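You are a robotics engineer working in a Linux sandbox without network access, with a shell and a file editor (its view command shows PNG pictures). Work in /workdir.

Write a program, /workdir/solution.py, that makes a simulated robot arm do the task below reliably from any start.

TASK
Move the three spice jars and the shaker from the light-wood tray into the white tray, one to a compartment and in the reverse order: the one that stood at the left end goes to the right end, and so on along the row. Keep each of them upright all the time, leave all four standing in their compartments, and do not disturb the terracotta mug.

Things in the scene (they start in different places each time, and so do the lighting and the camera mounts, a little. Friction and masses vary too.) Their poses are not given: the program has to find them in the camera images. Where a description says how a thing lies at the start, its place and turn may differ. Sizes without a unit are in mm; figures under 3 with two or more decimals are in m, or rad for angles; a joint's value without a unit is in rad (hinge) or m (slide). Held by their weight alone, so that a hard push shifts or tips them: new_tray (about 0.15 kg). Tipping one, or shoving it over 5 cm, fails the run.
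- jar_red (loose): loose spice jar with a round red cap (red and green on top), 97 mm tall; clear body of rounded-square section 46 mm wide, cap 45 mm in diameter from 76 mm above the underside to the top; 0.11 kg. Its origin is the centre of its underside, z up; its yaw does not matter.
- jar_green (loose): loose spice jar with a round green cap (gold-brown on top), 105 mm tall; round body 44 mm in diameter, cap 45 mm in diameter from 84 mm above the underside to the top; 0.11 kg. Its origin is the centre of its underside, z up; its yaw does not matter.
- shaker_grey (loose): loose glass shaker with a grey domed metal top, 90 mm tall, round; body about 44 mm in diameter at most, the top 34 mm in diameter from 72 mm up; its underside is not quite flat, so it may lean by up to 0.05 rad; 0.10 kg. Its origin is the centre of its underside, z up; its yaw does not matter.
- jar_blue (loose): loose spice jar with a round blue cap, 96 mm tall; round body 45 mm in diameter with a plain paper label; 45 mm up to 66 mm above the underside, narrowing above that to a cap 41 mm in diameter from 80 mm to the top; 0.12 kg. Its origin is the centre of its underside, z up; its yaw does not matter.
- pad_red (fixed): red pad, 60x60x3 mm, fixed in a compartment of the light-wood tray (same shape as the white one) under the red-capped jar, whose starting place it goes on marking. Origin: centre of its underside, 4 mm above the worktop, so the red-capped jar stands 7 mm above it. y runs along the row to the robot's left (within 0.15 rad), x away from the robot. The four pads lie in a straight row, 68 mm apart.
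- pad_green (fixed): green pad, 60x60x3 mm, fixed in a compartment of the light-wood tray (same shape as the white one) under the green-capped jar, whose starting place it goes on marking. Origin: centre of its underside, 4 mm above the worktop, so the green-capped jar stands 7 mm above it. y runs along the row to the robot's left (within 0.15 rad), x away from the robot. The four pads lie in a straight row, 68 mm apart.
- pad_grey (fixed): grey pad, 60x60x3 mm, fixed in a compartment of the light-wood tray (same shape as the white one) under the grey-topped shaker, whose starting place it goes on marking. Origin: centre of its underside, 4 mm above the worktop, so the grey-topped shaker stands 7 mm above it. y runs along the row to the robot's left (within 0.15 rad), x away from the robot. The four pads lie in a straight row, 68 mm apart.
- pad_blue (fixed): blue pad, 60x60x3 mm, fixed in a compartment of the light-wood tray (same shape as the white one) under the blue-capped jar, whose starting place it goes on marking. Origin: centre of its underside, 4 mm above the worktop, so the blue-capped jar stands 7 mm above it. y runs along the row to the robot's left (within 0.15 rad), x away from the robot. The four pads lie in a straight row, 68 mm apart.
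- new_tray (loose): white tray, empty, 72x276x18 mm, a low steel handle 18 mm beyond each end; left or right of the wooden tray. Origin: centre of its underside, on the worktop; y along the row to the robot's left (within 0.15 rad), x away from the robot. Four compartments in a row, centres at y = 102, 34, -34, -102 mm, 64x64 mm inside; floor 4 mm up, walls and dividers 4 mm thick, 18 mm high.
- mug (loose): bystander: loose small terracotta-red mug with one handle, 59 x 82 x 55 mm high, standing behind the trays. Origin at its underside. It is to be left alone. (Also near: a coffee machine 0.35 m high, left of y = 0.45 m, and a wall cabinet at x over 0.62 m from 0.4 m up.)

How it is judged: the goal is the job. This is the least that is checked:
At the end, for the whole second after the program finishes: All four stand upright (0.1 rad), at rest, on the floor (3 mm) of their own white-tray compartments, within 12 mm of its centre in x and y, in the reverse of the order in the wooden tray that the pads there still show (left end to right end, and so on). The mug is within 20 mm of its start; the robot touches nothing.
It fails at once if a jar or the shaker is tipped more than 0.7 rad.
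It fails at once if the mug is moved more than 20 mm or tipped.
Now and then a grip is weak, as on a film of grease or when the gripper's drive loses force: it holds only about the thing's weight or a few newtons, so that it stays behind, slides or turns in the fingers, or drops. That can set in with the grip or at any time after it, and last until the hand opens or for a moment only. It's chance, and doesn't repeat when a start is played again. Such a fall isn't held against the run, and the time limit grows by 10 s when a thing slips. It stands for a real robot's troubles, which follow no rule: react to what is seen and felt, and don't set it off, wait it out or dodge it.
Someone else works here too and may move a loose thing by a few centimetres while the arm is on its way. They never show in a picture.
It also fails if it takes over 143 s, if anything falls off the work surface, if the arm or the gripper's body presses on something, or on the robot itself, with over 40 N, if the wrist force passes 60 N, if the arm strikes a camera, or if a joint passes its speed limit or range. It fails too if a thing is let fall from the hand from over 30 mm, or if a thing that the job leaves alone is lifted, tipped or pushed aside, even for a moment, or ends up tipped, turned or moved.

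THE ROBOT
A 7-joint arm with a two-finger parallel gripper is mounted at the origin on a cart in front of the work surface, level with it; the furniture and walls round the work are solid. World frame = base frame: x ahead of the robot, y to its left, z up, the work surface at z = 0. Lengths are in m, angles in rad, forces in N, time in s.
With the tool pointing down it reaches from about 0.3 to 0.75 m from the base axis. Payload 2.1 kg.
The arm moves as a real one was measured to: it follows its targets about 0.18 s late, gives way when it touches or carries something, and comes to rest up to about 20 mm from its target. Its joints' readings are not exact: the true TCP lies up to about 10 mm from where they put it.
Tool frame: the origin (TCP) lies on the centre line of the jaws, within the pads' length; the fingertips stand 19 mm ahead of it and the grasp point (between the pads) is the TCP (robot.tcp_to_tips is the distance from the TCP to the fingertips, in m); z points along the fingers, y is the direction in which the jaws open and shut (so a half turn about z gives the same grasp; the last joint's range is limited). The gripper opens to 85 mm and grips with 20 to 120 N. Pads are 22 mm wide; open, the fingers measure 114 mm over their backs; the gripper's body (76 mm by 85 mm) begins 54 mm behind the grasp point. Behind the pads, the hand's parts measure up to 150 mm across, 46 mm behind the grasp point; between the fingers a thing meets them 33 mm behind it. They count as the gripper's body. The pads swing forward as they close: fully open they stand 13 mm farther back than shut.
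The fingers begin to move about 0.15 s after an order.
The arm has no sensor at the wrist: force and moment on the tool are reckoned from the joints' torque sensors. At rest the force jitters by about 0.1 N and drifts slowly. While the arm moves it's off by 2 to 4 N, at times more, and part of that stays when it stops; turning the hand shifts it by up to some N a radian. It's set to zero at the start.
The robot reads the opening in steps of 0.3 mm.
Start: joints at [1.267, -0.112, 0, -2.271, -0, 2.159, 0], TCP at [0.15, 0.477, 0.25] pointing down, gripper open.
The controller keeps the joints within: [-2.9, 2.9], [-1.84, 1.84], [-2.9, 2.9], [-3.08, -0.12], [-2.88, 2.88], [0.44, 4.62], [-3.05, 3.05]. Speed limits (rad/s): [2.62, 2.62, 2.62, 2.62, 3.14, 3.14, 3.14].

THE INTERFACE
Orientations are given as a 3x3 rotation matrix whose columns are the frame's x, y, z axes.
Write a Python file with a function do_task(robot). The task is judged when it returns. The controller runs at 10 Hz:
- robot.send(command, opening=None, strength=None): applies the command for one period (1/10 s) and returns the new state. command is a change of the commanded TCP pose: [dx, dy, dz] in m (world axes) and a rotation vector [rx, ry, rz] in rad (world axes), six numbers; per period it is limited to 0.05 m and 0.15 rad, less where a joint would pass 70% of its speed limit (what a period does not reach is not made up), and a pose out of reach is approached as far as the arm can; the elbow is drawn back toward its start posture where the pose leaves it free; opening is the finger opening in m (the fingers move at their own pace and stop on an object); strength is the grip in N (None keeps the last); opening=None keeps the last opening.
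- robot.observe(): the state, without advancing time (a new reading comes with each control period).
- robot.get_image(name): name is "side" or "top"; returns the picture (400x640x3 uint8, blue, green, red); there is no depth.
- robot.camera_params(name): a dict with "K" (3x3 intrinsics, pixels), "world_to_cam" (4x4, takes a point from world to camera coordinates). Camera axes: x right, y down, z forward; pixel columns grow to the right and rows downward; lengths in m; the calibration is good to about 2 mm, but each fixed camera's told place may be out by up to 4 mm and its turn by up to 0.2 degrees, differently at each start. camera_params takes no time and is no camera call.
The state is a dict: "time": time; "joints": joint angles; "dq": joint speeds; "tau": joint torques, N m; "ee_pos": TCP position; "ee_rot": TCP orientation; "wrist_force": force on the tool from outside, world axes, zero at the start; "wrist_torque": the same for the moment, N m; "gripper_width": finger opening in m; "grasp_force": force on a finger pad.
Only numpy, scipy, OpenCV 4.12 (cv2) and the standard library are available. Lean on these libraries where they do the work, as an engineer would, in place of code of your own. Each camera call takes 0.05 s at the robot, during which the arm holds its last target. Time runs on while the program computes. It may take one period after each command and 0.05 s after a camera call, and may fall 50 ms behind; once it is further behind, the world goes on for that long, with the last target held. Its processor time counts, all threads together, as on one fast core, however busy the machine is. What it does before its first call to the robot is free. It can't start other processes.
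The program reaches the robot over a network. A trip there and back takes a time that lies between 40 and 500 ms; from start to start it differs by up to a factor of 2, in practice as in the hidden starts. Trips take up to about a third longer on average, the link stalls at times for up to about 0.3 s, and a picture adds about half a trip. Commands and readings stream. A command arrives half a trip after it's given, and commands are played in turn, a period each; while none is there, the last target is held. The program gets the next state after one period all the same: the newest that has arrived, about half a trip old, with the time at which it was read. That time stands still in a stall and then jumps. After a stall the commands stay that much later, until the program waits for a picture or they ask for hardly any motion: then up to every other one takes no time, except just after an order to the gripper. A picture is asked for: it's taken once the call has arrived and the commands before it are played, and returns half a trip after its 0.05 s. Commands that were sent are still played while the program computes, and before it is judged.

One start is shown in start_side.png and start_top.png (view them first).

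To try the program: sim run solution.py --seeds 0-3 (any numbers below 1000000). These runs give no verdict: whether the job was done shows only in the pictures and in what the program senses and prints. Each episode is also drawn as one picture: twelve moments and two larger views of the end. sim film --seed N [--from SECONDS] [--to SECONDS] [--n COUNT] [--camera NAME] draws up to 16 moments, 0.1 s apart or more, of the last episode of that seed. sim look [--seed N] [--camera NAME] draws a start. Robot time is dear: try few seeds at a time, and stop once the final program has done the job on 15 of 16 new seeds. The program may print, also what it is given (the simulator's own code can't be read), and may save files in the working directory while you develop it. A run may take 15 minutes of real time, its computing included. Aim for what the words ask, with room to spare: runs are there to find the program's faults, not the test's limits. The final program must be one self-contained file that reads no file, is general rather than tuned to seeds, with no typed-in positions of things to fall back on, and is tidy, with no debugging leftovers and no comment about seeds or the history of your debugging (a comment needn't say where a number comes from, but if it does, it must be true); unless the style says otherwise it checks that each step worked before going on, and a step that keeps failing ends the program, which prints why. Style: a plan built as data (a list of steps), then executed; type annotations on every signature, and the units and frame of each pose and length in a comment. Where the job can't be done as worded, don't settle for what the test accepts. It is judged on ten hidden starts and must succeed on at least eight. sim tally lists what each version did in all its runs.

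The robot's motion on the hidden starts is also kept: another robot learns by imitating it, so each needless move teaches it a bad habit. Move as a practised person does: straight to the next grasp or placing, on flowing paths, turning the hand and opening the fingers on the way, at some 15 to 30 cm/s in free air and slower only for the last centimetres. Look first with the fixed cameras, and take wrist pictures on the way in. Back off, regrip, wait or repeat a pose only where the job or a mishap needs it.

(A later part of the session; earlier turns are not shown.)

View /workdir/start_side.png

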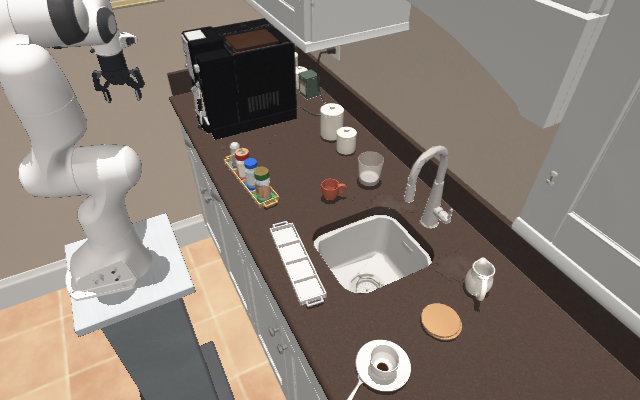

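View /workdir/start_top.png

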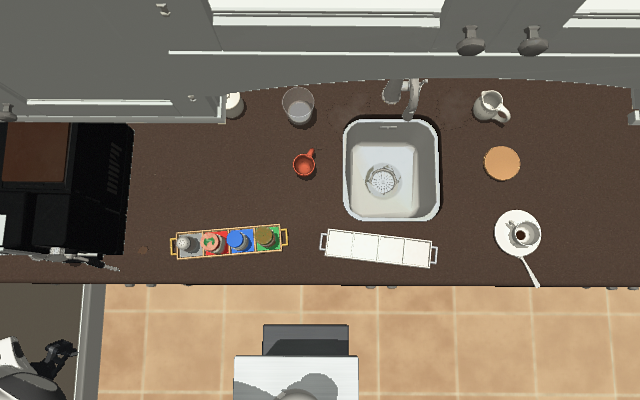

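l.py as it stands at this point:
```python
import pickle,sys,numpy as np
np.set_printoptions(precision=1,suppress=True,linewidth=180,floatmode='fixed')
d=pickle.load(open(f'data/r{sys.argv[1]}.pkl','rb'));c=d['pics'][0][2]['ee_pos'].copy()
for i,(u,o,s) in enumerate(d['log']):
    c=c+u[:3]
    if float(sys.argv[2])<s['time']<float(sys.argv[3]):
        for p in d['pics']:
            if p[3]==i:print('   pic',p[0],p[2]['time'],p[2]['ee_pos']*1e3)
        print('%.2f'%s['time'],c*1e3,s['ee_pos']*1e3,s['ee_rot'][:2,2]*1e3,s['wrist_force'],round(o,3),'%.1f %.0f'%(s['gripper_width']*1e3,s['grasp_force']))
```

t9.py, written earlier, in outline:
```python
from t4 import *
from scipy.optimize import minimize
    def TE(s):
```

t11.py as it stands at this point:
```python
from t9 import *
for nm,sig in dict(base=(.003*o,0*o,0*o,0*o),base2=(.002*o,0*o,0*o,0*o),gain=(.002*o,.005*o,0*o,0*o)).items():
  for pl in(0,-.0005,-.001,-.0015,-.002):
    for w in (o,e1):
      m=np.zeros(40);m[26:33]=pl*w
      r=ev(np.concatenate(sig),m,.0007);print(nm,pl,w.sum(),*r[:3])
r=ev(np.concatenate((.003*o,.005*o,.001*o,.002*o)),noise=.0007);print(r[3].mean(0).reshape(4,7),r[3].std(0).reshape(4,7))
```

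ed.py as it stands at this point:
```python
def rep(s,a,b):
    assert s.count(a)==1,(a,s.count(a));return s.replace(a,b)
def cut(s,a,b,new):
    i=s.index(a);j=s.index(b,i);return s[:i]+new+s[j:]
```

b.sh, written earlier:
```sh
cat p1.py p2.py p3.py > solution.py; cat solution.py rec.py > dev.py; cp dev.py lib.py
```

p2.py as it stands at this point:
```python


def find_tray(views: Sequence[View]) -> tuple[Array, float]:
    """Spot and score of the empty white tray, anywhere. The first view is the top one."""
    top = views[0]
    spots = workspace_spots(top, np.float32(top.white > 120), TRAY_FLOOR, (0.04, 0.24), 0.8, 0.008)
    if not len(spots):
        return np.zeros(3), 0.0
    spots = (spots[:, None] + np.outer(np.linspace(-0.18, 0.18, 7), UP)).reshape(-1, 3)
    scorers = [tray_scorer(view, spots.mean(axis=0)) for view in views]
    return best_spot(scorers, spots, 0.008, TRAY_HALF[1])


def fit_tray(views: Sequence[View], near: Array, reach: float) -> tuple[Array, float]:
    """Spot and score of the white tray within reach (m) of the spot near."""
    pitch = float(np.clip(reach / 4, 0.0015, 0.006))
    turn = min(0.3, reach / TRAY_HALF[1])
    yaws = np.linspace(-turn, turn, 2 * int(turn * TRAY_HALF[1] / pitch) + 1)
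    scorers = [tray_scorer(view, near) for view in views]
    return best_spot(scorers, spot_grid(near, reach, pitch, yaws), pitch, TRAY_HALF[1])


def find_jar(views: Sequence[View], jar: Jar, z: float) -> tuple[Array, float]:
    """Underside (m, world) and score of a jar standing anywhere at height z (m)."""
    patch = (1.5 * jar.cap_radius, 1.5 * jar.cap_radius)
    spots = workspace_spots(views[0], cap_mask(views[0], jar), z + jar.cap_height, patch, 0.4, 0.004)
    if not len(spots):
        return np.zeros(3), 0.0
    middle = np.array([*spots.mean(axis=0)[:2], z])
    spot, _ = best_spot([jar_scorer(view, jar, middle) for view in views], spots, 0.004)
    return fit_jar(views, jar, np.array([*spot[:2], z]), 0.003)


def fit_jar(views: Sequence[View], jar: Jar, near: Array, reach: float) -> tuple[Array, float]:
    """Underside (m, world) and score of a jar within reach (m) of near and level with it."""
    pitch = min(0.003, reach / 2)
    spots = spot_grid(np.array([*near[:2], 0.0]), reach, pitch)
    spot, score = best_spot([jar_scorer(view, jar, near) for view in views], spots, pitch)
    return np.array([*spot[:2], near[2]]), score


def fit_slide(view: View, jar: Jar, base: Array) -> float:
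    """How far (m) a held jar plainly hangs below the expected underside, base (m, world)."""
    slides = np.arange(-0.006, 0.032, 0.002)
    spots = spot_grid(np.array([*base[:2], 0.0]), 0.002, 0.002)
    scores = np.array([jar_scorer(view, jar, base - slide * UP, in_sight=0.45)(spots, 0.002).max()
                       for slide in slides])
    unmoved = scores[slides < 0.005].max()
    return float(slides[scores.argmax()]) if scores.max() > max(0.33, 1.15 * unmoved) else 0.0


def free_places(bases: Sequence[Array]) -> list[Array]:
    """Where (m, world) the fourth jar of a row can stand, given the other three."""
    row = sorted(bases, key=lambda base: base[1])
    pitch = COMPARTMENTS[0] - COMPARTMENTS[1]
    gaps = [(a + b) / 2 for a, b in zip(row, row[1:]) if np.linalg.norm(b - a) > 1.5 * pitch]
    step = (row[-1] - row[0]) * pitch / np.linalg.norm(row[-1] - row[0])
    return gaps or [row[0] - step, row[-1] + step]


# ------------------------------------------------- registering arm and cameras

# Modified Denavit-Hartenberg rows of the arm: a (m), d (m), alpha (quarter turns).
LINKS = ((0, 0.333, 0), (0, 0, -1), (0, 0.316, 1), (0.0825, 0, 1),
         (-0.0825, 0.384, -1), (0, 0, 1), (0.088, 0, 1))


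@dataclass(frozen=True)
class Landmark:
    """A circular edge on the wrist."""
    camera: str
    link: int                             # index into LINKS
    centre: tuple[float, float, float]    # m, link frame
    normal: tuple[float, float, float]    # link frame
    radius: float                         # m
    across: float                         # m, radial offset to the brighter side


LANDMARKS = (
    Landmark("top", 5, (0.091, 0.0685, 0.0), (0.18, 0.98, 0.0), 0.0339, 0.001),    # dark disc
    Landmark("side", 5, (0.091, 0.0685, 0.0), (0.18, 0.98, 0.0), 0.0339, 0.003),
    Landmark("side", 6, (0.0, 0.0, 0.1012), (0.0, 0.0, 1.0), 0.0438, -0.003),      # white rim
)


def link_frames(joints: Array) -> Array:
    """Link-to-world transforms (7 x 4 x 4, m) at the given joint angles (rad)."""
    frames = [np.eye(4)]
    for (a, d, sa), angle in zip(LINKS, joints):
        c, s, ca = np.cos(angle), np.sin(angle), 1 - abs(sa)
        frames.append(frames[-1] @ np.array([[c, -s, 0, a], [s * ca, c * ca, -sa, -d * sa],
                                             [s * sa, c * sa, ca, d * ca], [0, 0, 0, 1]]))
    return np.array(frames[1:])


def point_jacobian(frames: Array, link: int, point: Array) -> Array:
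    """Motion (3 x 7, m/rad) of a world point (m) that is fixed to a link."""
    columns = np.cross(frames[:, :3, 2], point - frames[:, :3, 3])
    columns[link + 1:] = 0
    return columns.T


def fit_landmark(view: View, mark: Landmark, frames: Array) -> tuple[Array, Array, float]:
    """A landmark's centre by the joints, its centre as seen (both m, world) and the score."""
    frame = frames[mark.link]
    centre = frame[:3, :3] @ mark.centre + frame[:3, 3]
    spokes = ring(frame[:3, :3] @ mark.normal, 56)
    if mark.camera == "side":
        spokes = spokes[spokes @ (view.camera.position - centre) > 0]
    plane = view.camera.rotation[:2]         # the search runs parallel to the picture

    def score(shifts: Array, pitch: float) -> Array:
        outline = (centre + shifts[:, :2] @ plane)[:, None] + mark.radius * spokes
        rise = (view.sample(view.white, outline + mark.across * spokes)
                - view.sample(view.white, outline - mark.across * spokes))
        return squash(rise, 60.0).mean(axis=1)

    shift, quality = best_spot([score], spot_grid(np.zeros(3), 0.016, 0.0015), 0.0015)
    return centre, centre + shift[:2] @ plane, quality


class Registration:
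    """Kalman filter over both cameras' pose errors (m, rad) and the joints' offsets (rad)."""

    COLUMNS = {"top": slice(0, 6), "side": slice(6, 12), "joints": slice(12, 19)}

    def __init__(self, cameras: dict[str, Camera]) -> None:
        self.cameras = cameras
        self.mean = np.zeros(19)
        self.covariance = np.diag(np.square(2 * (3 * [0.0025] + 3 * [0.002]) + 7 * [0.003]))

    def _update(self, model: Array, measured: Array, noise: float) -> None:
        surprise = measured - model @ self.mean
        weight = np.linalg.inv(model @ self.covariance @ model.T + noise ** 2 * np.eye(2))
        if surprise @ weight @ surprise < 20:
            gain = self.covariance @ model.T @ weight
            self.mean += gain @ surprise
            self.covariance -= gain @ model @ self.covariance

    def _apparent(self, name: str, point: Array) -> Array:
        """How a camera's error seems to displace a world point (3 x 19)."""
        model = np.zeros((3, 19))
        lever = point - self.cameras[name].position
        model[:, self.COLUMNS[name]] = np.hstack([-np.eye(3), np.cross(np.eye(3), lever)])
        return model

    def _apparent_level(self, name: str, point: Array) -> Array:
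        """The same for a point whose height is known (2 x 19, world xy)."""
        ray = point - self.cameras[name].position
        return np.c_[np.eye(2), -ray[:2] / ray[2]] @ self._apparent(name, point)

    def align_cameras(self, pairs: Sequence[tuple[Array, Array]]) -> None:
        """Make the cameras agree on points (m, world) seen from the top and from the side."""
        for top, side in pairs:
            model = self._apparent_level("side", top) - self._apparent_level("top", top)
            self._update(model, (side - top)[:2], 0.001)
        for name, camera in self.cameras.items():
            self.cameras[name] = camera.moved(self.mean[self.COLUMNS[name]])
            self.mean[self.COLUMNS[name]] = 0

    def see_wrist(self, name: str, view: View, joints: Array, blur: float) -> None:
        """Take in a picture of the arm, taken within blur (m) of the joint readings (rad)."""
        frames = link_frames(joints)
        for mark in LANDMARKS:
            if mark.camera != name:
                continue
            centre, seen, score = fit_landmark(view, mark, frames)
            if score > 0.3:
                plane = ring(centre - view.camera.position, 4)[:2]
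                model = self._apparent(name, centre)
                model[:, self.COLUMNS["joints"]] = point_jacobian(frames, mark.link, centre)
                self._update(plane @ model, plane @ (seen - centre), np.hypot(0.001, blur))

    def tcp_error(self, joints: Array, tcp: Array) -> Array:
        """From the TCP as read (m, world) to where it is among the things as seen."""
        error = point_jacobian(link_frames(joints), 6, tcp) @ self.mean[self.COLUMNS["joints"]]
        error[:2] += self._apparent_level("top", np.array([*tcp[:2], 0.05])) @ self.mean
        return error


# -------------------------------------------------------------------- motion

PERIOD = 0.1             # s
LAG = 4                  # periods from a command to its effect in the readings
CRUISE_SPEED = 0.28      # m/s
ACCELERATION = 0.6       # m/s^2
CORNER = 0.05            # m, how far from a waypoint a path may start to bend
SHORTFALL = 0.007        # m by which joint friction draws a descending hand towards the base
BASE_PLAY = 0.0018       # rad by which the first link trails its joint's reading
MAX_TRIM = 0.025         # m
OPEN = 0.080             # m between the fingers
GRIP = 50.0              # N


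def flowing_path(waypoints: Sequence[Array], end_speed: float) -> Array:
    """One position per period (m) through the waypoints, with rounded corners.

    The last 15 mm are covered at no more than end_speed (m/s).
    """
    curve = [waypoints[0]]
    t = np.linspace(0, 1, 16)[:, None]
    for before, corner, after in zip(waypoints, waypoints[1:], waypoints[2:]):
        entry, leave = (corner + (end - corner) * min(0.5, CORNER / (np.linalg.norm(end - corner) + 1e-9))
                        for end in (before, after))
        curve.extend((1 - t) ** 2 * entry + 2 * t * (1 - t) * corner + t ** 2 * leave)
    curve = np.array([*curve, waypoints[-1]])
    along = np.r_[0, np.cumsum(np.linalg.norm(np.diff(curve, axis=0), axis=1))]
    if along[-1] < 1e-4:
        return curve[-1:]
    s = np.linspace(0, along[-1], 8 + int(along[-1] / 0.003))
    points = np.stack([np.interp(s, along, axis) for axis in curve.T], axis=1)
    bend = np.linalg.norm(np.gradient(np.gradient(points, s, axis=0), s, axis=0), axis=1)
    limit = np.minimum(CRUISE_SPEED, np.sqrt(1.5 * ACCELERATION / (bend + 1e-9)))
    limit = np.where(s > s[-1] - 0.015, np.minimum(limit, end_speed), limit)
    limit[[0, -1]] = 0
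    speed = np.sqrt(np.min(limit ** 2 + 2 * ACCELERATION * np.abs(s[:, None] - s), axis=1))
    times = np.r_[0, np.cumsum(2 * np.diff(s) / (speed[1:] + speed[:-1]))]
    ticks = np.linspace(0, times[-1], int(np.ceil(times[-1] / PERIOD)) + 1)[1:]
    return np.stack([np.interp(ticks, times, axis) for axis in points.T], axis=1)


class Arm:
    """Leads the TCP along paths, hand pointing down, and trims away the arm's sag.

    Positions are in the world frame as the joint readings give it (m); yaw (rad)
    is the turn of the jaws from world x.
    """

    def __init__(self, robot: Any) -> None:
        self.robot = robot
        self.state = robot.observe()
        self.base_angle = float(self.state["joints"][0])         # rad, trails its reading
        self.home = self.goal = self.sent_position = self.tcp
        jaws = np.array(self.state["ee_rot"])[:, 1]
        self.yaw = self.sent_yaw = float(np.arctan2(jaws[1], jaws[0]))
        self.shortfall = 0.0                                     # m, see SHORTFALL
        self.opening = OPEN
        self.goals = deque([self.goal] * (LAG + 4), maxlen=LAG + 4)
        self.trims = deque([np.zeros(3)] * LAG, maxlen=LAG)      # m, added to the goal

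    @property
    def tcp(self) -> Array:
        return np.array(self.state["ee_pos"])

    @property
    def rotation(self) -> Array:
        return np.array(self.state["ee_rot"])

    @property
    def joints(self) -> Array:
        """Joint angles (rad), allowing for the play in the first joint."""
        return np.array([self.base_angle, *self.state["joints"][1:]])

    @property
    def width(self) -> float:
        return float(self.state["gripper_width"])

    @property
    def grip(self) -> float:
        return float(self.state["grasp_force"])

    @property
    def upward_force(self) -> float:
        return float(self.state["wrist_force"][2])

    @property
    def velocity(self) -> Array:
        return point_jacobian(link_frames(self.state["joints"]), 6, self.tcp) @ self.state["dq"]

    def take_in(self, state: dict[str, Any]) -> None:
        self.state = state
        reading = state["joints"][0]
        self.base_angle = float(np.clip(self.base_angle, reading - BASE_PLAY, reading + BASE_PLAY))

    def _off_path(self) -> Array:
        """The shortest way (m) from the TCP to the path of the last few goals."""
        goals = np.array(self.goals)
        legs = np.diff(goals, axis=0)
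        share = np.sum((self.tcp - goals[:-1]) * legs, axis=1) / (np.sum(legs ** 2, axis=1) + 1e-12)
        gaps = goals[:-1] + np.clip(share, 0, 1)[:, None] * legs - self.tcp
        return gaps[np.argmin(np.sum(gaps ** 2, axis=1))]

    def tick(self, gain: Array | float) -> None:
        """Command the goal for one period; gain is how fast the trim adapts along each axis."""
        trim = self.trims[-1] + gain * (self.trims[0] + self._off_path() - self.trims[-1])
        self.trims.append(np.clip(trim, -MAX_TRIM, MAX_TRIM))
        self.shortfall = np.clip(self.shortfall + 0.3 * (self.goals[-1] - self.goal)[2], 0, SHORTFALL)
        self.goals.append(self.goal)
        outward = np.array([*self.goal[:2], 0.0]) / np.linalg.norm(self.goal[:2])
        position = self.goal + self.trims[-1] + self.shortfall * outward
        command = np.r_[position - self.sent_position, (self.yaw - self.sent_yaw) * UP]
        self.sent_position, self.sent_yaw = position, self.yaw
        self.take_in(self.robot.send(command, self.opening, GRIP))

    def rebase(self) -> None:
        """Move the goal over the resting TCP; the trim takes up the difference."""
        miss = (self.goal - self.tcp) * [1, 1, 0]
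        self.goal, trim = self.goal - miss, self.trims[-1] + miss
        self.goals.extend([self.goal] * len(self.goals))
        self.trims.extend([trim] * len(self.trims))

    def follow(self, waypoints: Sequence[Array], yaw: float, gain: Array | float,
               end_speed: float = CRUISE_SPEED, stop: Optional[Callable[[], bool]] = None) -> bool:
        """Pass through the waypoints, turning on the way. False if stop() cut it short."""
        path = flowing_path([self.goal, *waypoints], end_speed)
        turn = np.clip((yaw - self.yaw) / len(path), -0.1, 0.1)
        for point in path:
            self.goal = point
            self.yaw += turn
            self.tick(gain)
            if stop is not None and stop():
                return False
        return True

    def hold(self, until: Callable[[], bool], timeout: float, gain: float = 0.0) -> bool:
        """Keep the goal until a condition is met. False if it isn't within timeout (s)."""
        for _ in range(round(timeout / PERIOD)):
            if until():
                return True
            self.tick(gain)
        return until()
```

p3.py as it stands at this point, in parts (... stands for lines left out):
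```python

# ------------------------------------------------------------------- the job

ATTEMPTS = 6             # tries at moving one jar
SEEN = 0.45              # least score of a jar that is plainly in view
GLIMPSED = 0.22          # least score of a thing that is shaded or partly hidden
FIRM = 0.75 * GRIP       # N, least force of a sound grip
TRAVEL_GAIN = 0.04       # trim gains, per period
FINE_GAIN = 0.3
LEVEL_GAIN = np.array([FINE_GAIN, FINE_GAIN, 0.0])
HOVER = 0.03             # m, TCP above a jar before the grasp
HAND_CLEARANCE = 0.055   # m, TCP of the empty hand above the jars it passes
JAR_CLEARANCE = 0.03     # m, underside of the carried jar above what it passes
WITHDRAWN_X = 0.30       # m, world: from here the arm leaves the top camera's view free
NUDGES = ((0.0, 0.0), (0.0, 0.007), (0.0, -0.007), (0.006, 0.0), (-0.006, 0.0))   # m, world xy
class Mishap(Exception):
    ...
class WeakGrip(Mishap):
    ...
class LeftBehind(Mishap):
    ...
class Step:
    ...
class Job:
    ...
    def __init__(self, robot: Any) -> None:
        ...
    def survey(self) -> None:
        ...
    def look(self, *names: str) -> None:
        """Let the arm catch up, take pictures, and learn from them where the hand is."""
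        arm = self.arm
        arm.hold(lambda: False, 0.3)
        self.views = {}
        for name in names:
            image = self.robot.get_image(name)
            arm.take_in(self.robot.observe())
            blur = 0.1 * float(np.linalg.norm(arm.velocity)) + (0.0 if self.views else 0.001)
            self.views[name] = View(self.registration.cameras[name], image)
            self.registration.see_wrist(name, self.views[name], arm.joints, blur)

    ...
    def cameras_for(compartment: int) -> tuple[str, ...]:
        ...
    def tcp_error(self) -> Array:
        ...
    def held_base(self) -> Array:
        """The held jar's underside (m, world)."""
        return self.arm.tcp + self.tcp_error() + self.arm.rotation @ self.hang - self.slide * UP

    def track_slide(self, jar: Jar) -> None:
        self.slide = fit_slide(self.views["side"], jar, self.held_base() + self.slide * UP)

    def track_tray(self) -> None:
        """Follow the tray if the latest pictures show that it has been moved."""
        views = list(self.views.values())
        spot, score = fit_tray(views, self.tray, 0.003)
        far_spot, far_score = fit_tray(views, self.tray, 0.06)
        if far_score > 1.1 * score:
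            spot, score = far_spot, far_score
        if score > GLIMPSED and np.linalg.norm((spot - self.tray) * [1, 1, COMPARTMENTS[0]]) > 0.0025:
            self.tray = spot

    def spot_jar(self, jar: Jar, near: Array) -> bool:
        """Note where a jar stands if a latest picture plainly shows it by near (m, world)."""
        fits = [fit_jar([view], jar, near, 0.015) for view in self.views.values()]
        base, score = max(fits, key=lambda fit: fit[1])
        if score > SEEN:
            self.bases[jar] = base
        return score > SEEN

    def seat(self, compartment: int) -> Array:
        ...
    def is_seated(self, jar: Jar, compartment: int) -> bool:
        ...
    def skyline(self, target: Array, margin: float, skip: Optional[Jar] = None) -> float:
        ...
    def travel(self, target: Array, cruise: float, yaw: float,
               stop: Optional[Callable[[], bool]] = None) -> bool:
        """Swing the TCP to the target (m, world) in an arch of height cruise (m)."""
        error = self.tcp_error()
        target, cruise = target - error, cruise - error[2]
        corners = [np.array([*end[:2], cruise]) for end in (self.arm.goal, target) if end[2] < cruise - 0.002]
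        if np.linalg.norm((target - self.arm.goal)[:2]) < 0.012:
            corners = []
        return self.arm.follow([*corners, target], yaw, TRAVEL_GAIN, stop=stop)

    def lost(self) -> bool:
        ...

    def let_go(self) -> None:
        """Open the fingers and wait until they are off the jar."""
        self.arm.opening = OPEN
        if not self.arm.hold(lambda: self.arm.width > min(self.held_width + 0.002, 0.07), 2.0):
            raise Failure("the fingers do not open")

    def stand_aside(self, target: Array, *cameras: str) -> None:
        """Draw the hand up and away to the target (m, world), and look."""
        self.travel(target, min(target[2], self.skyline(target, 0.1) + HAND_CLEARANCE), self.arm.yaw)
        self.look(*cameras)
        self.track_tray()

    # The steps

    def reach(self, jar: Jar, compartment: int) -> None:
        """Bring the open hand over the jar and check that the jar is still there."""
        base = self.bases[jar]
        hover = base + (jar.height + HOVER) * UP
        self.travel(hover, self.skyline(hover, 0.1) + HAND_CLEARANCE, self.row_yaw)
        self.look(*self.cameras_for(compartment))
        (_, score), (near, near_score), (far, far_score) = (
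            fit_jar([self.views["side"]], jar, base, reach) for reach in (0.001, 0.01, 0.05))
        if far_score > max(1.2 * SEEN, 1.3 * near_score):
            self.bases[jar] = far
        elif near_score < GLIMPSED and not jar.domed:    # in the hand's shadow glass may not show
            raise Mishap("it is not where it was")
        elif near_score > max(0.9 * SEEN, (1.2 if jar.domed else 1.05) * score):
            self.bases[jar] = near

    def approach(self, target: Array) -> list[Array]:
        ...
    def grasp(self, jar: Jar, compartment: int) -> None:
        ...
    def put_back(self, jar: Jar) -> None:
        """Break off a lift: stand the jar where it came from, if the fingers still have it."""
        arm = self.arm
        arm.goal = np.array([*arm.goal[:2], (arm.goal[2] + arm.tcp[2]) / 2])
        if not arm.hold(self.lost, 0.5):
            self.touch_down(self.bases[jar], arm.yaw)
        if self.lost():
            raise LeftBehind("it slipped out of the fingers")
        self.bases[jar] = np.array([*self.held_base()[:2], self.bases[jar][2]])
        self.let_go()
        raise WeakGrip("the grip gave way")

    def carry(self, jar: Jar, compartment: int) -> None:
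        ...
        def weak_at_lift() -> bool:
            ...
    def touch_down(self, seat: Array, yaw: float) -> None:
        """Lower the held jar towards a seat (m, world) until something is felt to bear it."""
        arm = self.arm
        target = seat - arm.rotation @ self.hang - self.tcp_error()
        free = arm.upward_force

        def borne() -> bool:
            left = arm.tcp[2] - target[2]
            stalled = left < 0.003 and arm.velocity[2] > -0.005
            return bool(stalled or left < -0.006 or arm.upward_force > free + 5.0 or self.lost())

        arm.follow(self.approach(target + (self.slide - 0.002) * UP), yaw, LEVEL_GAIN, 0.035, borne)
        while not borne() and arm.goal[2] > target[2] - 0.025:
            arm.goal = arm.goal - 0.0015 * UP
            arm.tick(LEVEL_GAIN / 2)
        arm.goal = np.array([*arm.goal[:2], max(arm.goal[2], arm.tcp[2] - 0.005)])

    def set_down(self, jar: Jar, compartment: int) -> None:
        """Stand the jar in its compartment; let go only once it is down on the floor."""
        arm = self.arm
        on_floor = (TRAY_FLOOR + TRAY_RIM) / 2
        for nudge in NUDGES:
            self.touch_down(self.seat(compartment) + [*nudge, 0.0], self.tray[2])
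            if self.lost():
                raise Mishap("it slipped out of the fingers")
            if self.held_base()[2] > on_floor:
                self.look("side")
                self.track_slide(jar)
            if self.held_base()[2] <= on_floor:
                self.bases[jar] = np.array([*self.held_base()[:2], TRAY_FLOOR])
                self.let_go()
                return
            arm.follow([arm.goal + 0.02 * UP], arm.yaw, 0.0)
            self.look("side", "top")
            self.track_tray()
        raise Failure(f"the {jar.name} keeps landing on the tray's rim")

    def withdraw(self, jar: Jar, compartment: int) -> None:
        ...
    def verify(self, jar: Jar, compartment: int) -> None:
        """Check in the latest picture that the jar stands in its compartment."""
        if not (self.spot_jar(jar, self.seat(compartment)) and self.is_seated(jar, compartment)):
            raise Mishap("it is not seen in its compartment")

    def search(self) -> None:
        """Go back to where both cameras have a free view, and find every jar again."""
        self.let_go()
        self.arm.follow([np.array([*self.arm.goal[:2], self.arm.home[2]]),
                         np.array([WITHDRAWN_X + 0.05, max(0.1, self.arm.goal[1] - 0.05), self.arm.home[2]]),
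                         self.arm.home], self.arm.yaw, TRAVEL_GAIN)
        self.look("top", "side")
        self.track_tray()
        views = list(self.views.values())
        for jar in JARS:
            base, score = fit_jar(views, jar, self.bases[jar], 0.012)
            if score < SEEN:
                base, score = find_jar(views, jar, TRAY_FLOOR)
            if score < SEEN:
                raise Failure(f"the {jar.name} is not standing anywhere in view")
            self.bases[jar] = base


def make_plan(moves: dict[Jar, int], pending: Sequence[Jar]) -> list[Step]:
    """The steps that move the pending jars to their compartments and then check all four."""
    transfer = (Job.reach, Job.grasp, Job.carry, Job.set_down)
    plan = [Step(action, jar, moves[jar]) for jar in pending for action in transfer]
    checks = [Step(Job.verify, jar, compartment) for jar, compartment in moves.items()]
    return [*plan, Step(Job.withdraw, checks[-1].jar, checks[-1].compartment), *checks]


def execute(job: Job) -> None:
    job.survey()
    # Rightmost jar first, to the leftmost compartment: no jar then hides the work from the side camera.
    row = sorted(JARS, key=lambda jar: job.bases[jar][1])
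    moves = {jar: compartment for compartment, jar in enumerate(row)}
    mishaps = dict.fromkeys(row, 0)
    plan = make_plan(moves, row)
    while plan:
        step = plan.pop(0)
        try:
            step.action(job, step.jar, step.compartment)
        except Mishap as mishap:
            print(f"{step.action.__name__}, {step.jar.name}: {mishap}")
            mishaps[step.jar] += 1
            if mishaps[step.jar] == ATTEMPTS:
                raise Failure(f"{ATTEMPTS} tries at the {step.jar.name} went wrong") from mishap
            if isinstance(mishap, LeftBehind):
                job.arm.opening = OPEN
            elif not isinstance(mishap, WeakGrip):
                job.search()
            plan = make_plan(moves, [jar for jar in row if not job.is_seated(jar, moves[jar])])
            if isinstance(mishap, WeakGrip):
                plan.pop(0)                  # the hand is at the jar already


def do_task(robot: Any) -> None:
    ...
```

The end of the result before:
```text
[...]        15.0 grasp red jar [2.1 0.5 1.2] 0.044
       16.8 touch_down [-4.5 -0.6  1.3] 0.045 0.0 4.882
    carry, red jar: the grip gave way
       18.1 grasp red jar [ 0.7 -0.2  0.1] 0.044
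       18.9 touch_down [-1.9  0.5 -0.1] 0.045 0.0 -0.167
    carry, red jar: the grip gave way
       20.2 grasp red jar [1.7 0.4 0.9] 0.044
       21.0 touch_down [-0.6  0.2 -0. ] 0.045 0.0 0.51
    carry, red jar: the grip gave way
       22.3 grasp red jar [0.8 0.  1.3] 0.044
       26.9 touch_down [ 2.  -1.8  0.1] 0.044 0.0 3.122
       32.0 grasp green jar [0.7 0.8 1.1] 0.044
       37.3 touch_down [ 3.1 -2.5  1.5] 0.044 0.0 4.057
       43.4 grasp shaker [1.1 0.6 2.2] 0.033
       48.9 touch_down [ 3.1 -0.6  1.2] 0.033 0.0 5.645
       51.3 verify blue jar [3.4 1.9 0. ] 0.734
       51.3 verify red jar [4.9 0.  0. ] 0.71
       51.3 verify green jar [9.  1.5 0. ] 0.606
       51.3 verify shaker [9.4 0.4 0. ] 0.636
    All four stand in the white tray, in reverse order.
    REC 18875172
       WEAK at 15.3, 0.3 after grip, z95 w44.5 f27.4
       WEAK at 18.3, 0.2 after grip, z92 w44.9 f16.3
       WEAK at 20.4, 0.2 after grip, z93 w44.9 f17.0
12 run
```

```bash
cd /workdir; cat > a7.py <<'E'
import pickle,glob,numpy as np
np.set_printoptions(precision=2,suppress=True,linewidth=180)
d=pickle.load(open('data/r18701906.pkl','rb'));L=d['log'];C=d['pics'][0][2]['ee_pos']+np.cumsum([l[0][:3] for l in L],0)
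i=np.argmax([abs(l[2]['dq']).max() for l in L])
for k in range(max(0,i-24),i+12,2):print('%.1f'%L[k][2]['time'],C[k]*1e3,L[k][2]['ee_pos']*1e3,L[k][2]['joints'],L[k][2]['dq'])
E
python3 a7.py; python3 l.py 18875172 35.3 38.2;  python3 l.py 18875172 30.3 32.2; cat > t11.py <<'E'
from t9 import *
for nm,sig in dict(base=(.003*o,0*o,0*o,0*o),wide=(.005*o,0*o,0*o,0*o),gain=(.003*o,.005*o,0*o,0*o)).items():
  for pl in(-.0018,-.003):
      m=np.zeros(40);m[26:33]=pl*e1
      for nz in(.0007,.0015):r=ev(np.concatenate(sig),m,nz);print(nm,pl,nz,*r[:3])
E
python3 t11.py
```

```text
2.1 [228.97 228.98 225.52] [207.61 325.87 231.76] [ 1.14 -0.42 -0.13 -2.61 -0.07  2.16 -0.27] [-0.31 -0.61 -0.25 -0.56 -0.23 -0.   -0.47]
2.3 [244.7  175.52 220.82] [224.72 275.77 227.23] [ 1.07 -0.53 -0.18 -2.71 -0.11  2.16 -0.37] [-0.41 -0.55 -0.27 -0.47 -0.28 -0.02 -0.54]
2.5 [260.13 121.7  216.15] [242.51 219.05 221.91] [ 0.98 -0.64 -0.24 -2.8  -0.18  2.14 -0.49] [-0.5  -0.5  -0.33 -0.36 -0.35 -0.15 -0.62]
2.6 [275.37  67.71 211.47] [255.68 172.24 218.56] [ 0.89 -0.72 -0.3  -2.85 -0.24  2.12 -0.6 ] [-0.53 -0.45 -0.39 -0.26 -0.41 -0.16 -0.66]
2.9 [290.44  13.72 206.7 ] [272.71 106.83 213.95] [ 0.76 -0.8  -0.4  -2.9  -0.35  2.09 -0.76] [-0.53 -0.29 -0.48 -0.12 -0.47 -0.11 -0.71]
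3.1 [305.46 -40.11 201.86] [286.39  52.01 209.57] [ 0.66 -0.84 -0.51 -2.91 -0.44  2.07 -0.9 ] [-0.48 -0.11 -0.54 -0.   -0.46 -0.01 -0.72]
3.3 [320.57 -93.68 197.05] [294.52   1.62 201.97] [ 0.58 -0.85 -0.61 -2.9  -0.52  2.07 -1.04] [-0.39  0.   -0.54  0.08 -0.39  0.   -0.71]
3.5 [ 336.11 -146.92  192.43] [302.61 -45.26 199.86] [ 0.51 -0.85 -0.71 -2.87 -0.58  2.07 -1.17] [-0.29  0.09 -0.51  0.23 -0.24  0.06 -0.74]
3.7 [ 351.9  -199.87  187.54] [317.96 -99.85 198.47] [ 0.46 -0.79 -0.82 -2.8  -0.61  2.11 -1.35] [-0.2   0.46 -0.43  0.37  0.    0.28 -0.82]
3.9 [ 367.69 -252.66  182.49] [ 333.1  -151.21  193.39] [ 0.43 -0.68 -0.9  -2.72 -0.6   2.18 -1.5 ] [-0.04  0.65 -0.46  0.46  0.17  0.33 -0.84]
4.0 [ 383.54 -305.34  177.53] [ 345.26 -194.27  187.95] [ 0.43 -0.56 -0.98 -2.64 -0.54  2.23 -1.66] [ 0.02  0.76 -0.47  0.5   0.51  0.34 -0.99]
4.3 [ 399.52 -357.92  172.71] [ 361.64 -252.47  178.92] [ 0.48 -0.37 -1.12 -2.52 -0.37  2.3  -1.92] [ 0.49  0.95 -0.82  0.58  1.18  0.25 -1.35]
4.5 [ 412.1  -398.83  164.88] [ 372.54 -289.23  170.64] [ 0.57 -0.15 -1.27 -2.41 -0.06  2.32 -2.21] [ 0.17  1.39 -0.46  0.52  2.06  0.   -1.81]
4.7 [ 415.99 -410.41  146.1 ] [ 391.98 -345.86  178.4 ] [ 0.47  0.15 -1.22 -2.27  0.29  2.31 -2.53] [-1.01  1.23  0.77  0.78  0.88 -0.21 -0.87]
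4.9 [ 416.26 -410.27  134.01] [ 404.04 -380.65  166.97] [ 0.29  0.32 -1.08 -2.16  0.38  2.28 -2.63] [-0.77  0.57  0.69  0.33  0.2  -0.   -0.27]
5.1 [ 416.26 -410.27  134.01] [ 401.3  -386.25  137.79] [ 0.16  0.39 -0.95 -2.13  0.4   2.29 -2.66] [-0.42  0.1   0.45 -0.   -0.    0.11 -0.07]
5.8 [ 417.89 -412.8   136.03] [ 404.76 -388.77  126.97] [ 0.03  0.38 -0.82 -2.12  0.37  2.32 -2.67] [-0.   -0.01  0.01  0.    0.    0.    0.  ]
6.0 [ 426.77 -427.86  133.93] [ 405.61 -388.77  127.11] [ 0.02  0.38 -0.81 -2.12  0.36  2.32 -2.67] [-0.17 -0.01  0.17  0.05 -0.09  0.    0.  ]
35.31 [ 410.2 -374.4  141.6] [ 401.8 -369.1  161.5] [-18.8   0.4] [-1.8  0.9 -0.1] 0.0 43.8 52
35.42 [ 410.2 -374.4  141.6] [ 403.9 -368.9  145.3] [-26.0   0.4] [0.0 1.0 0.3] 0.0 43.8 52
   pic side 35.7917 [ 405.1 -368.9  134.4]
35.98 [ 410.2 -374.1  138.6] [ 405.0 -369.2  134.4] [-26.5   5.3] [-0.8  0.1  0.9] 0.0 43.8 52
36.03 [ 410.3 -373.4  130.0] [ 405.0 -369.1  134.4] [-26.4   5.4] [-0.6  0.1  0.6] 0.0 43.8 52
36.03 [ 410.3 -372.8  117.9] [ 405.0 -369.1  134.4] [-26.4   5.4] [-0.6  0.1  0.6] 0.0 43.8 52
36.26 [ 410.3 -372.6  110.8] [ 405.8 -368.7  134.3] [-24.9   5.8] [-1.7 -0.5  0.1] 0.0 43.8 52
36.28 [ 410.1 -372.7  107.2] [ 405.8 -368.7  134.2] [-24.6   5.9] [-1.9 -0.8 -0.1] 0.0 43.8 52
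36.44 [ 409.9 -372.7  103.8] [ 406.0 -368.8  134.2] [-23.8   6.1] [-1.7 -0.7 -0.2] 0.0 43.8 52
36.56 [ 409.7 -372.6  100.3] [ 406.9 -369.0  133.1] [-21.4   4.9] [-2.0  0.0  1.0] 0.0 43.8 52
36.67 [ 409.4 -372.5   97.2] [ 407.7 -369.3  127.1] [-19.7   2.0] [-1.6  0.3  2.7] 0.0 43.8 52
36.77 [ 408.8 -372.1   95.5] [ 407.4 -369.2  117.1] [-22.1   0.7] [-1.6  0.4  1.5] 0.0 43.8 52
36.84 [ 408.6 -372.0   94.0] [ 407.1 -369.1  111.3] [-24.4   0.9] [-0.6  0.3  1.0] 0.0 43.8 52
36.97 [ 408.5 -371.9   92.5] [ 406.9 -369.2  103.4] [-27.0   1.7] [-1.0 -0.2  2.2] 0.0 43.8 52
37.08 [ 408.4 -371.7   91.0] [ 406.9 -369.4   99.4] [-26.8   2.3] [-1.2  0.2  1.2] 0.0 43.8 52
37.15 [ 408.1 -371.5   89.5] [ 407.0 -369.5   97.6] [-26.1   2.6] [-0.2  1.5  1.1] 0.0 43.8 52
37.26 [ 407.9 -371.3   88.0] [ 407.2 -369.6   96.3] [-23.8   2.7] [-0.1  0.6  2.9] 0.0 43.8 52
37.34 [ 407.7 -371.0   86.5] [ 407.6 -369.8   96.3] [-21.5   2.6] [-1.0  1.4  4.1] 0.0 43.8 52
37.48 [ 406.1 -369.5   93.9] [ 408.1 -370.1   96.2] [-18.5   3.1] [-1.2  1.1  5.2] 0.08 43.8 52
37.57 [ 406.1 -369.5   93.9] [ 408.4 -370.3   96.2] [-16.4   3.4] [-1.4  1.4  6.0] 0.08 43.8 52
37.67 [ 406.1 -369.5   93.9] [ 408.8 -370.5   96.2] [-14.1   3.6] [-0.9  1.2  7.4] 0.08 43.8 52
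37.77 [ 406.1 -369.5   93.9] [ 409.1 -370.6   96.1] [-12.0   3.7] [-1.7  0.5  8.1] 0.08 43.8 52
37.86 [ 406.1 -369.5   93.9] [ 409.3 -370.8   96.1] [-10.6   4.0] [-2.1  0.9  9.0] 0.08 43.8 52
37.97 [ 406.1 -369.5   93.9] [ 408.6 -369.8   95.2] [-11.4   6.7] [-1.0 -0.9  1.7] 0.08 54.5 0
37.98 [ 405.3 -368.9   96.6] [ 408.5 -369.6   95.0] [-11.6   7.1] [-1.5 -0.8  1.2] 0.08 55.9 0
38.17 [ 403.3 -367.1  105.0] [ 407.0 -366.5   92.5] [-14.0  13.2] [-1.0  0.2  1.1] 0.08 80.0 0
   pic side 30.4 [440.2 123.1 142.3]
30.52 [449.1 123.6 142.1] [440.8 123.8 143.0] [-15.7  11.1] [-1.2 -0.1  2.1] 0.08 80.0 0
30.62 [451.2 123.0 134.9] [441.0 124.3 143.2] [-15.2  11.3] [-1.1 -0.3  1.8] 0.08 80.0 0
30.71 [453.3 122.4 123.1] [441.0 124.3 143.2] [-15.1  11.1] [-1.1 -0.1  1.6] 0.08 80.0 0
30.82 [453.7 122.1 113.9] [441.1 124.0 143.0] [-14.7  10.0] [-1.3 -0.1  2.3] 0.08 80.0 0
30.92 [453.6 122.0 107.4] [442.3 123.5 141.2] [-11.9   8.6] [-1.7  0.3  2.9] 0.08 80.0 0
31.02 [453.2 122.1 101.3] [444.7 122.8 134.7] [-8.1  7.5] [-1.0  0.7  2.7] 0.08 80.0 0
31.11 [452.8 122.1  98.7] [446.1 122.4 126.7] [-8.3  7.8] [-2.5  1.7  1.9] 0.08 80.0 0
31.19 [452.6 122.1  98.7] [446.8 122.2 117.9] [-10.9   8.7] [-1.3 -0.1  2.5] 0.08 80.0 0
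31.28 [452.6 122.1  98.7] [446.8 122.1 109.6] [-14.8   9.8] [-0.6  0.2  1.5] 0.08 80.0 0
31.41 [452.6 122.2  98.7] [446.8 122.4 101.8] [-17.7  10.6] [-1.6  0.6  1.9] 0.0 80.0 0
31.51 [452.5 122.1  98.7] [446.6 122.7  98.6] [-19.1  11.0] [-1.6 -0.2  2.2] 0.0 80.0 0
31.61 [452.5 122.1  98.7] [446.4 122.9  97.9] [-19.6  10.8] [-1.7  0.2  2.4] 0.0 80.0 0
31.68 [452.4 122.0  98.7] [446.5 123.0  97.9] [-19.3  10.5] [-1.4 -0.0  2.2] 0.0 80.0 0
31.82 [452.4 121.9  98.7] [446.5 123.1  97.8] [-19.0   9.8] [-2.1  0.0  1.4] 0.0 68.7 0
31.90 [452.3 121.8  98.6] [446.5 123.0  97.8] [-18.9   9.4] [-2.0  0.0  1.2] 0.0 58.0 0
31.99 [452.3 121.7  98.5] [446.8 122.9  97.9] [-17.8   9.2] [-12.1  -0.5  39.3] 0.0 44.2 45
32.10 [451.4 121.5 101.3] [448.1 123.2  99.2] [-14.6   9.3] [-1.2  0.6  0.0] 0.0 43.8 52
base -0.0018 0.0007 890 [-1.  -0.8  0.3 -0.9] [2.2 1.7 1.8 1.8]
base -0.0018 0.0015 1339 [-1.3 -0.8  0.6 -1.6] [2.3 1.9 2.3 2.3]
base -0.003 0.0007 950 [-1.1 -0.7  0.3 -0.3] [2.2 1.7 1.7 1.7]
base -0.003 0.0015 1347 [-1.4 -0.7  0.4 -0.8] [2.3 1.8 2.  2. ]
wide -0.0018 0.0007 887 [-1.  -0.9  0.4 -0.9] [2.3 1.7 1.8 1.8]
wide -0.0018 0.0015 1367 [-1.3 -0.9  0.4 -1.3] [2.4 1.8 2.1 2.1]
wide -0.003 0.0007 945 [-1.1 -0.8  0.3 -0.2] [2.3 1.7 1.7 1.7]
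wide -0.003 0.0015 1378 [-1.4 -0.9  0.4 -0.4] [2.4 1.8 1.9 1.9]
gain -0.0018 0.0007 879 [-0.9 -0.7  0.  -0.9] [2.1 1.6 1.7 1.7]
gain -0.0018 0.0015 1358 [-1.2 -0.7  0.3 -1.1] [2.3 1.8 2.  2. ]
gain -0.003 0.0007 925 [-1.  -0.7  0.1 -0.4] [2.1 1.6 1.8 1.8]
gain -0.003 0.0015 1367 [-1.3 -0.8  0.2 -0.3] [2.3 1.8 1.9 1.9]
```

```bash
cd /workdir; python3 - <<'E'
from ed import *
s=open('p2.py').read()
s=rep(s,"BASE_PLAY = ","CREEP = 0.002            # m by which a resting hand moves outward as it starts down again\nBASE_PLAY = ")
s=rep(s,"BASE_PLAY = 0.0018","BASE_PLAY = 0.0022")
s=rep(s,"        outward = np.array([*self.goal[:2], 0.0]) / np.linalg.norm(self.goal[:2])\n","")
s=rep(s,"self.shortfall * outward","self.shortfall * radial(self.goal)")
s=rep(s,"(self.goal - self.tcp) * [1, 1, 0]","(self.goal - self.tcp) * [1, 1, 0] - CREEP * radial(self.goal)")
s=rep(s,'"""Move the goal over the resting TCP; the trim','"""Before a descent, move the goal over the resting TCP; the trim')
s=rep(s,"def flowing_path",'''def radial(point: Array) -> Array:
    """The level unit vector from the base axis towards a point (m, world)."""
    return np.array([*point[:2], 0.0]) / np.linalg.norm(point[:2])


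def round_the_base(start: Array, end: Array) -> list[Array]:
    """A waypoint (m, world), if one is needed to keep the arm from folding up tightly."""
    way = np.linspace(start, end, 50)
    radii = np.linalg.norm(way[:, :2], axis=1)
    if radii.min() > min(EASY_RADIUS, radii[0], radii[-1]) - 0.05:
        return []
    nearest = way[radii.argmin()]
    return [nearest + (EASY_RADIUS - radii.min()) * radial(nearest)]


def flowing_path''')
s=rep(s,"SHORTFALL = 0.007","EASY_RADIUS = 0.41       # m from the base axis\nSHORTFALL = 0.007")
s=rep(s,"np.hypot(0.001, blur)","np.hypot(0.0007, blur)")
s=rep(s,'''        entry, leave = (corner + (end - corner) * min(0.5, CORNER / (np.linalg.norm(end - corner) + 1e-9))
                        for end in (before, after))''','''        entry, leave = (corner + leg * CORNER / max(np.linalg.norm(leg), 2 * CORNER)
                        for leg in (before - corner, after - corner))''')
open('p2.py','w').write(s)

s=open('p3.py').read()
s=rep(s,"(0.0 if self.views else 0.001)","(0.0 if self.views else 0.0005)")
s=cut(s,"        corners = [np.array","    def lost",'''        start = self.arm.goal
        waypoints = [target]
        if np.linalg.norm((target - start)[:2]) > 0.012:
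            up, over = (np.array([*end[:2], max(end[2], cruise)]) for end in (start, target))
            waypoints = [up, *round_the_base(up, over), over, target]
        return self.arm.follow(waypoints, yaw, TRAVEL_GAIN, stop=stop)

''')
s=cut(s,"    def track_tray","    def spot_jar",'''    def track_tray(self) -> bool:
        """Follow the tray and the jars in it. True if the latest pictures show it moved."""
        views = list(self.views.values())
        spot, score = fit_tray(views, self.tray, 0.003)
        far_spot, far_score = fit_tray(views, self.tray, 0.06)
        if far_score > 1.1 * score:
            spot, score = far_spot, far_score
        if score < GLIMPSED or np.linalg.norm((spot - self.tray) * [1, 1, COMPARTMENTS[0]]) < 0.0025:
            return False
        for jar in JARS:
            for index in range(len(COMPARTMENTS)):
                if self.is_seated(jar, index):
                    self.bases[jar][:2] += compartment_centre(spot, index) - self.seat(index)[:2]
                    break
        self.tray = spot
        return True

''')
s=cut(s,"    def spot_jar","    def seat","")
s=rep(s,'''        if not (self.spot_jar(jar, self.seat(compartment)) and self.is_seated(jar, compartment)):
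''','''        self.bases[jar], score = fit_jar([self.views["top"]], jar, self.seat(compartment), 0.015)
        if score < SEEN or not self.is_seated(jar, compartment):
''')
s=rep(s,'''(self.slide - 0.002) * UP), yaw, LEVEL_GAIN, 0.035, borne)
''','''(self.slide - 0.005) * UP), yaw, LEVEL_GAIN, 0.035, borne)
        arm.hold(borne, LAG * PERIOD, LEVEL_GAIN / 2)
''')
s=rep(s,'''        for nudge in NUDGES:
            self.touch_down(self.seat(compartment) + [*nudge, 0.0], self.tray[2])''','''        nudges = deque(NUDGES)
        for _ in range(ATTEMPTS):
            self.touch_down(self.seat(compartment) + [*nudges[0], 0.0], self.tray[2])''')
s=rep(s,'''            self.look("side", "top")
            self.track_tray()
''','''            self.look("side")
            if not self.track_tray():
                nudges.rotate(-1)
''')
s=rep(s,"arm.goal = np.array([*arm.goal[:2], (arm.goal[2] + arm.tcp[2]) / 2])","arm.goal = arm.goal - min(0.02, (arm.goal[2] - arm.tcp[2]) / 2) * UP")
s=cut(s,"    def stand_aside","    # The steps",'''    def stand_aside(self, target: Array, *cameras: str) -> None:
        """Draw the hand up and away to the target (m, world), and look."""
        self.travel(target, self.skyline(target, np.inf) + HAND_CLEARANCE, self.arm.yaw)
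        self.look(*cameras)
        self.track_tray()

''')
s=rep(s,"self.skyline(hover, 0.1) + HAND","self.skyline(hover, 0.2) + HAND")
s=cut(s,"        self.arm.follow([np.array([*self.arm.goal[:2], self.arm.home","        views = list(self.views.values())\n        for jar",'''        self.stand_aside(self.arm.home, "top", "side")
''')
s=rep(s,"def execute(job: Job) -> None:\n",'def execute(job: Job) -> None:\n    """Survey, plan, and work through the plan; after a mishap, plan what is left."""\n')
s=rep(s,"TRAVEL_GAIN = 0.04       #","TRAVEL_GAIN = 0.04       #")
open('p3.py','w').write(s)
s=open('p2.py').read()
s=rep(s,"timeout: float, gain: float = 0.0","timeout: float, gain: Array | float = 0.0")
open('p2.py','w').write(s)
E
sh b.sh; cat dev.py > inj.py; cat >> inj.py <<'E'

_n={"td":0,"g":0,"v":0}
_td=Job.touch_down
def td(s,seat,yaw):
    if seat[2]<.005:
        _n["td"]+=1
        if _n["td"]==1: seat=seat+[0,-.018,0]; print("INJECT off-centre")
    _td(s,seat,yaw)
Job.touch_down=td
_g=Job.grasp
def grasp(s,j,c):
    if c==2 and _n["g"]==0: _n["g"]=1; raise Mishap("INJECT search")
    _g(s,j,c)
Job.grasp=grasp
_v=Job.verify
def verify(s,j,c):
    if _n["v"]==0: _n["v"]=1; raise Mishap("INJECT verify")
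    _v(s,j,c)
Job.verify=verify
E
sed -i 's#data/r{k}#data/i{k}#' inj.py; sim run inj.py --seeds 14-17 > o.txt; grep -v -E "drawn|printed" o.txt | sed 's/peaks (.*limit)://'
```

```text
seed 14: ran (62.73 s, 0.97 s of it while the program computed)
   {'wrist_N': 9.08, 'joint_speed': 0.33}
       7.1 grasp blue jar [ 0.4 -1.7 -0.2] 0.042
    INJECT off-centre
       12.7 touch_down [ 4.9  1.6 13.7] 0.042 0.0 4.886
       15.3 touch_down [-6.7 -4.3  2.8] 0.042 0.0 14.006
       20.8 grasp green jar [ 4.  -2.5  2.7] 0.044
       25.7 touch_down [ 1.9  1.2 -0.9] 0.044 0.0 0.752
    grasp, shaker: INJECT search
       33.8 search [ 394.3 -202.     7. ] [514.6 152.8   4. ] [503.2 223.8   4. ] [ 393.6 -265.9    7. ]
       39.6 grasp shaker [ 1.2 -0.5  0.6] 0.033
       44.1 touch_down [ 0.4  0.2 -0.3] 0.033 0.0 3.328
       48.6 grasp red jar [ 0.3 -0.6  2.1] 0.046
       52.0 touch_down [0.2 1.2 0.5] 0.046 0.0 -0.381
    verify, blue jar: INJECT verify
       58.1 search [523.2  19.1   4. ] [514.6 152.8   4. ] [503.2 224.1   4. ] [516.6  85.2   4. ]
       61.3 verify blue jar [-4.9  1.5  0. ] 0.757
       61.3 verify green jar [ 2.6 -1.5  0. ] 0.744
       61.3 verify shaker [-1.1 -2.3  0. ] 0.676
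       61.3 verify red jar [1.9 0.8 0. ] 0.751
    All four stand in the white tray, in reverse order.
    REC 19190851
       WEAK at 10.5, 3.4 after grip, z215 w43.8 f11.9
seed 15: ran (67.18 s, 1.01 s of it while the program computed)
   {'wrist_N': 14.94, 'joint_speed': 0.25}
       6.0 grasp green jar [2.4 0.4 2.4] 0.044
    INJECT off-centre
       10.3 touch_down [ 1.3 -0.8 11.3] 0.044 0.0 18.161
       13.6 touch_down [-1.1  0.8  0.4] 0.044 0.0 3.32
       18.5 grasp blue jar [1.7 0.6 2.7] 0.042
       23.5 touch_down [ 1.4 -1.1 -0.6] 0.042 0.0 2.171
    grasp, red jar: INJECT search
       30.9 search [479.5 226.4   7. ] [ 435.9 -174.3    4. ] [ 437.1 -248.9    4. ] [481.  297.2   7. ]
       35.6 grasp red jar [1.8 1.4 3.1] 0.044
       41.1 touch_down [ 2.  -1.5  0.9] 0.045 0.0 2.003
       47.1 grasp shaker [2.4 0.1 0.6] 0.034
       52.8 touch_down [ 2.7 -0.3  0.5] 0.034 0.0 8.921
    verify, green jar: INJECT verify
       60.7 search [ 434.9 -319.8    4. ] [ 435.9 -174.3    4. ] [ 437.1 -248.9    4. ] [ 433.8 -386.6    4. ]
       65.7 verify green jar [-1.1  9.   0. ] 0.738
       65.7 verify blue jar [4.1 1.5 0. ] 0.739
       65.7 verify red jar [ 3.4 -1.1  0. ] 0.702
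       65.7 verify shaker [4.9 1.1 0. ] 0.644
    All four stand in the white tray, in reverse order.
    REC 19221737
       WEAK at 36.5, 0.9 after grip, z117 w44.5 f24.6
seed 16: ran (67.13 s, 0.87 s of it while the program computed)
   {'wrist_N': 12.68, 'joint_speed': 0.33}; upsets: ['new_tray was moved 20 mm at 2.6 s']
       7.6 grasp red jar [-0.8 -2.1 -4.2] 0.045
    INJECT off-centre
       13.7 touch_down [-0.7  0.9 10.5] 0.045 0.0 6.549
       16.9 touch_down [-0.9 -1.4 -0.1] 0.045 0.0 0.346
       22.9 grasp green jar [ 2.4 -0.7  0.6] 0.044
       28.1 touch_down [ 2.   0.8 -0.3] 0.044 0.0 -0.054
    grasp, blue jar: INJECT search
       36.6 search [478.  257.6   4. ] [486.8 184.1   4. ] [ 422.8 -286.7    7. ] [ 414.9 -216.3    7. ]
       42.5 grasp blue jar [ 1.9 -0.5  0.1] 0.042
       47.4 touch_down [ 0.3  0.2 -0.9] 0.042 0.0 0.566
       52.5 grasp shaker [ 3.  -1.3  2.8] 0.033
       56.4 touch_down [ 0.4  0.9 -0.1] 0.033 0.0 0.712
    verify, red jar: INJECT verify
       62.5 search [478.  257.9   4. ] [486.8 184.1   4. ] [492.5 115.9   4. ] [498.1  48.3   4. ]
       65.7 verify red jar [1.1 4.1 0. ] 0.786
       65.7 verify green jar [ 2.6 -1.9  0. ] 0.734
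       65.7 verify blue jar [ 0.8 -2.6  0. ] 0.786
       65.7 verify shaker [-2.2 -2.3  0. ] 0.669
    All four stand in the white tray, in reverse order.
    REC 19196545
seed 17: ran (67.26 s, 0.96 s of it while the program computed)
   {'wrist_N': 11.21, 'joint_speed': 0.26}
       6.6 grasp blue jar [3.6 1.5 2.3] 0.042
    INJECT off-centre
       10.9 touch_down [ 1.1 -0.5 10.8] 0.042 0.0 6.078
       14.1 touch_down [-0.1  0.8 -0.5] 0.042 0.0 1.299
       19.0 grasp shaker [ 1.  -0.3  0.7] 0.034
       23.9 touch_down [ 1.6 -1.2  0.3] 0.034 0.0 6.086
    grasp, green jar: INJECT search
       31.3 search [524.  213.8   7. ] [522.  153.8   7. ] [ 424.4 -212.3    4. ] [ 428.9 -285.9    4. ]
       36.1 grasp green jar [2.1 1.1 1.4] 0.044
       41.3 touch_down [ 2.5 -1.2 -0.4] 0.044 0.0 5.921
       46.9 grasp red jar [ 0.8  0.  -0.2] 0.047
       52.7 touch_down [3.1 0.  1.6] 0.046 0.0 8.761
    verify, blue jar: INJECT verify
       60.7 search [ 437.5 -422.8    4. ] [ 435.6 -355.     4. ] [ 424.4 -212.3    4. ] [ 428.5 -285.9    4. ]
       65.8 verify blue jar [ 0.8 10.5  0. ] 0.758
       65.8 verify shaker [2.6 4.1 0. ] 0.571
       65.8 verify green jar [7.5 3.  0. ] 0.673
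       65.8 verify red jar [6.4 3.  0. ] 0.756
    All four stand in the white tray, in reverse order.
    REC 19201158
4 run
```

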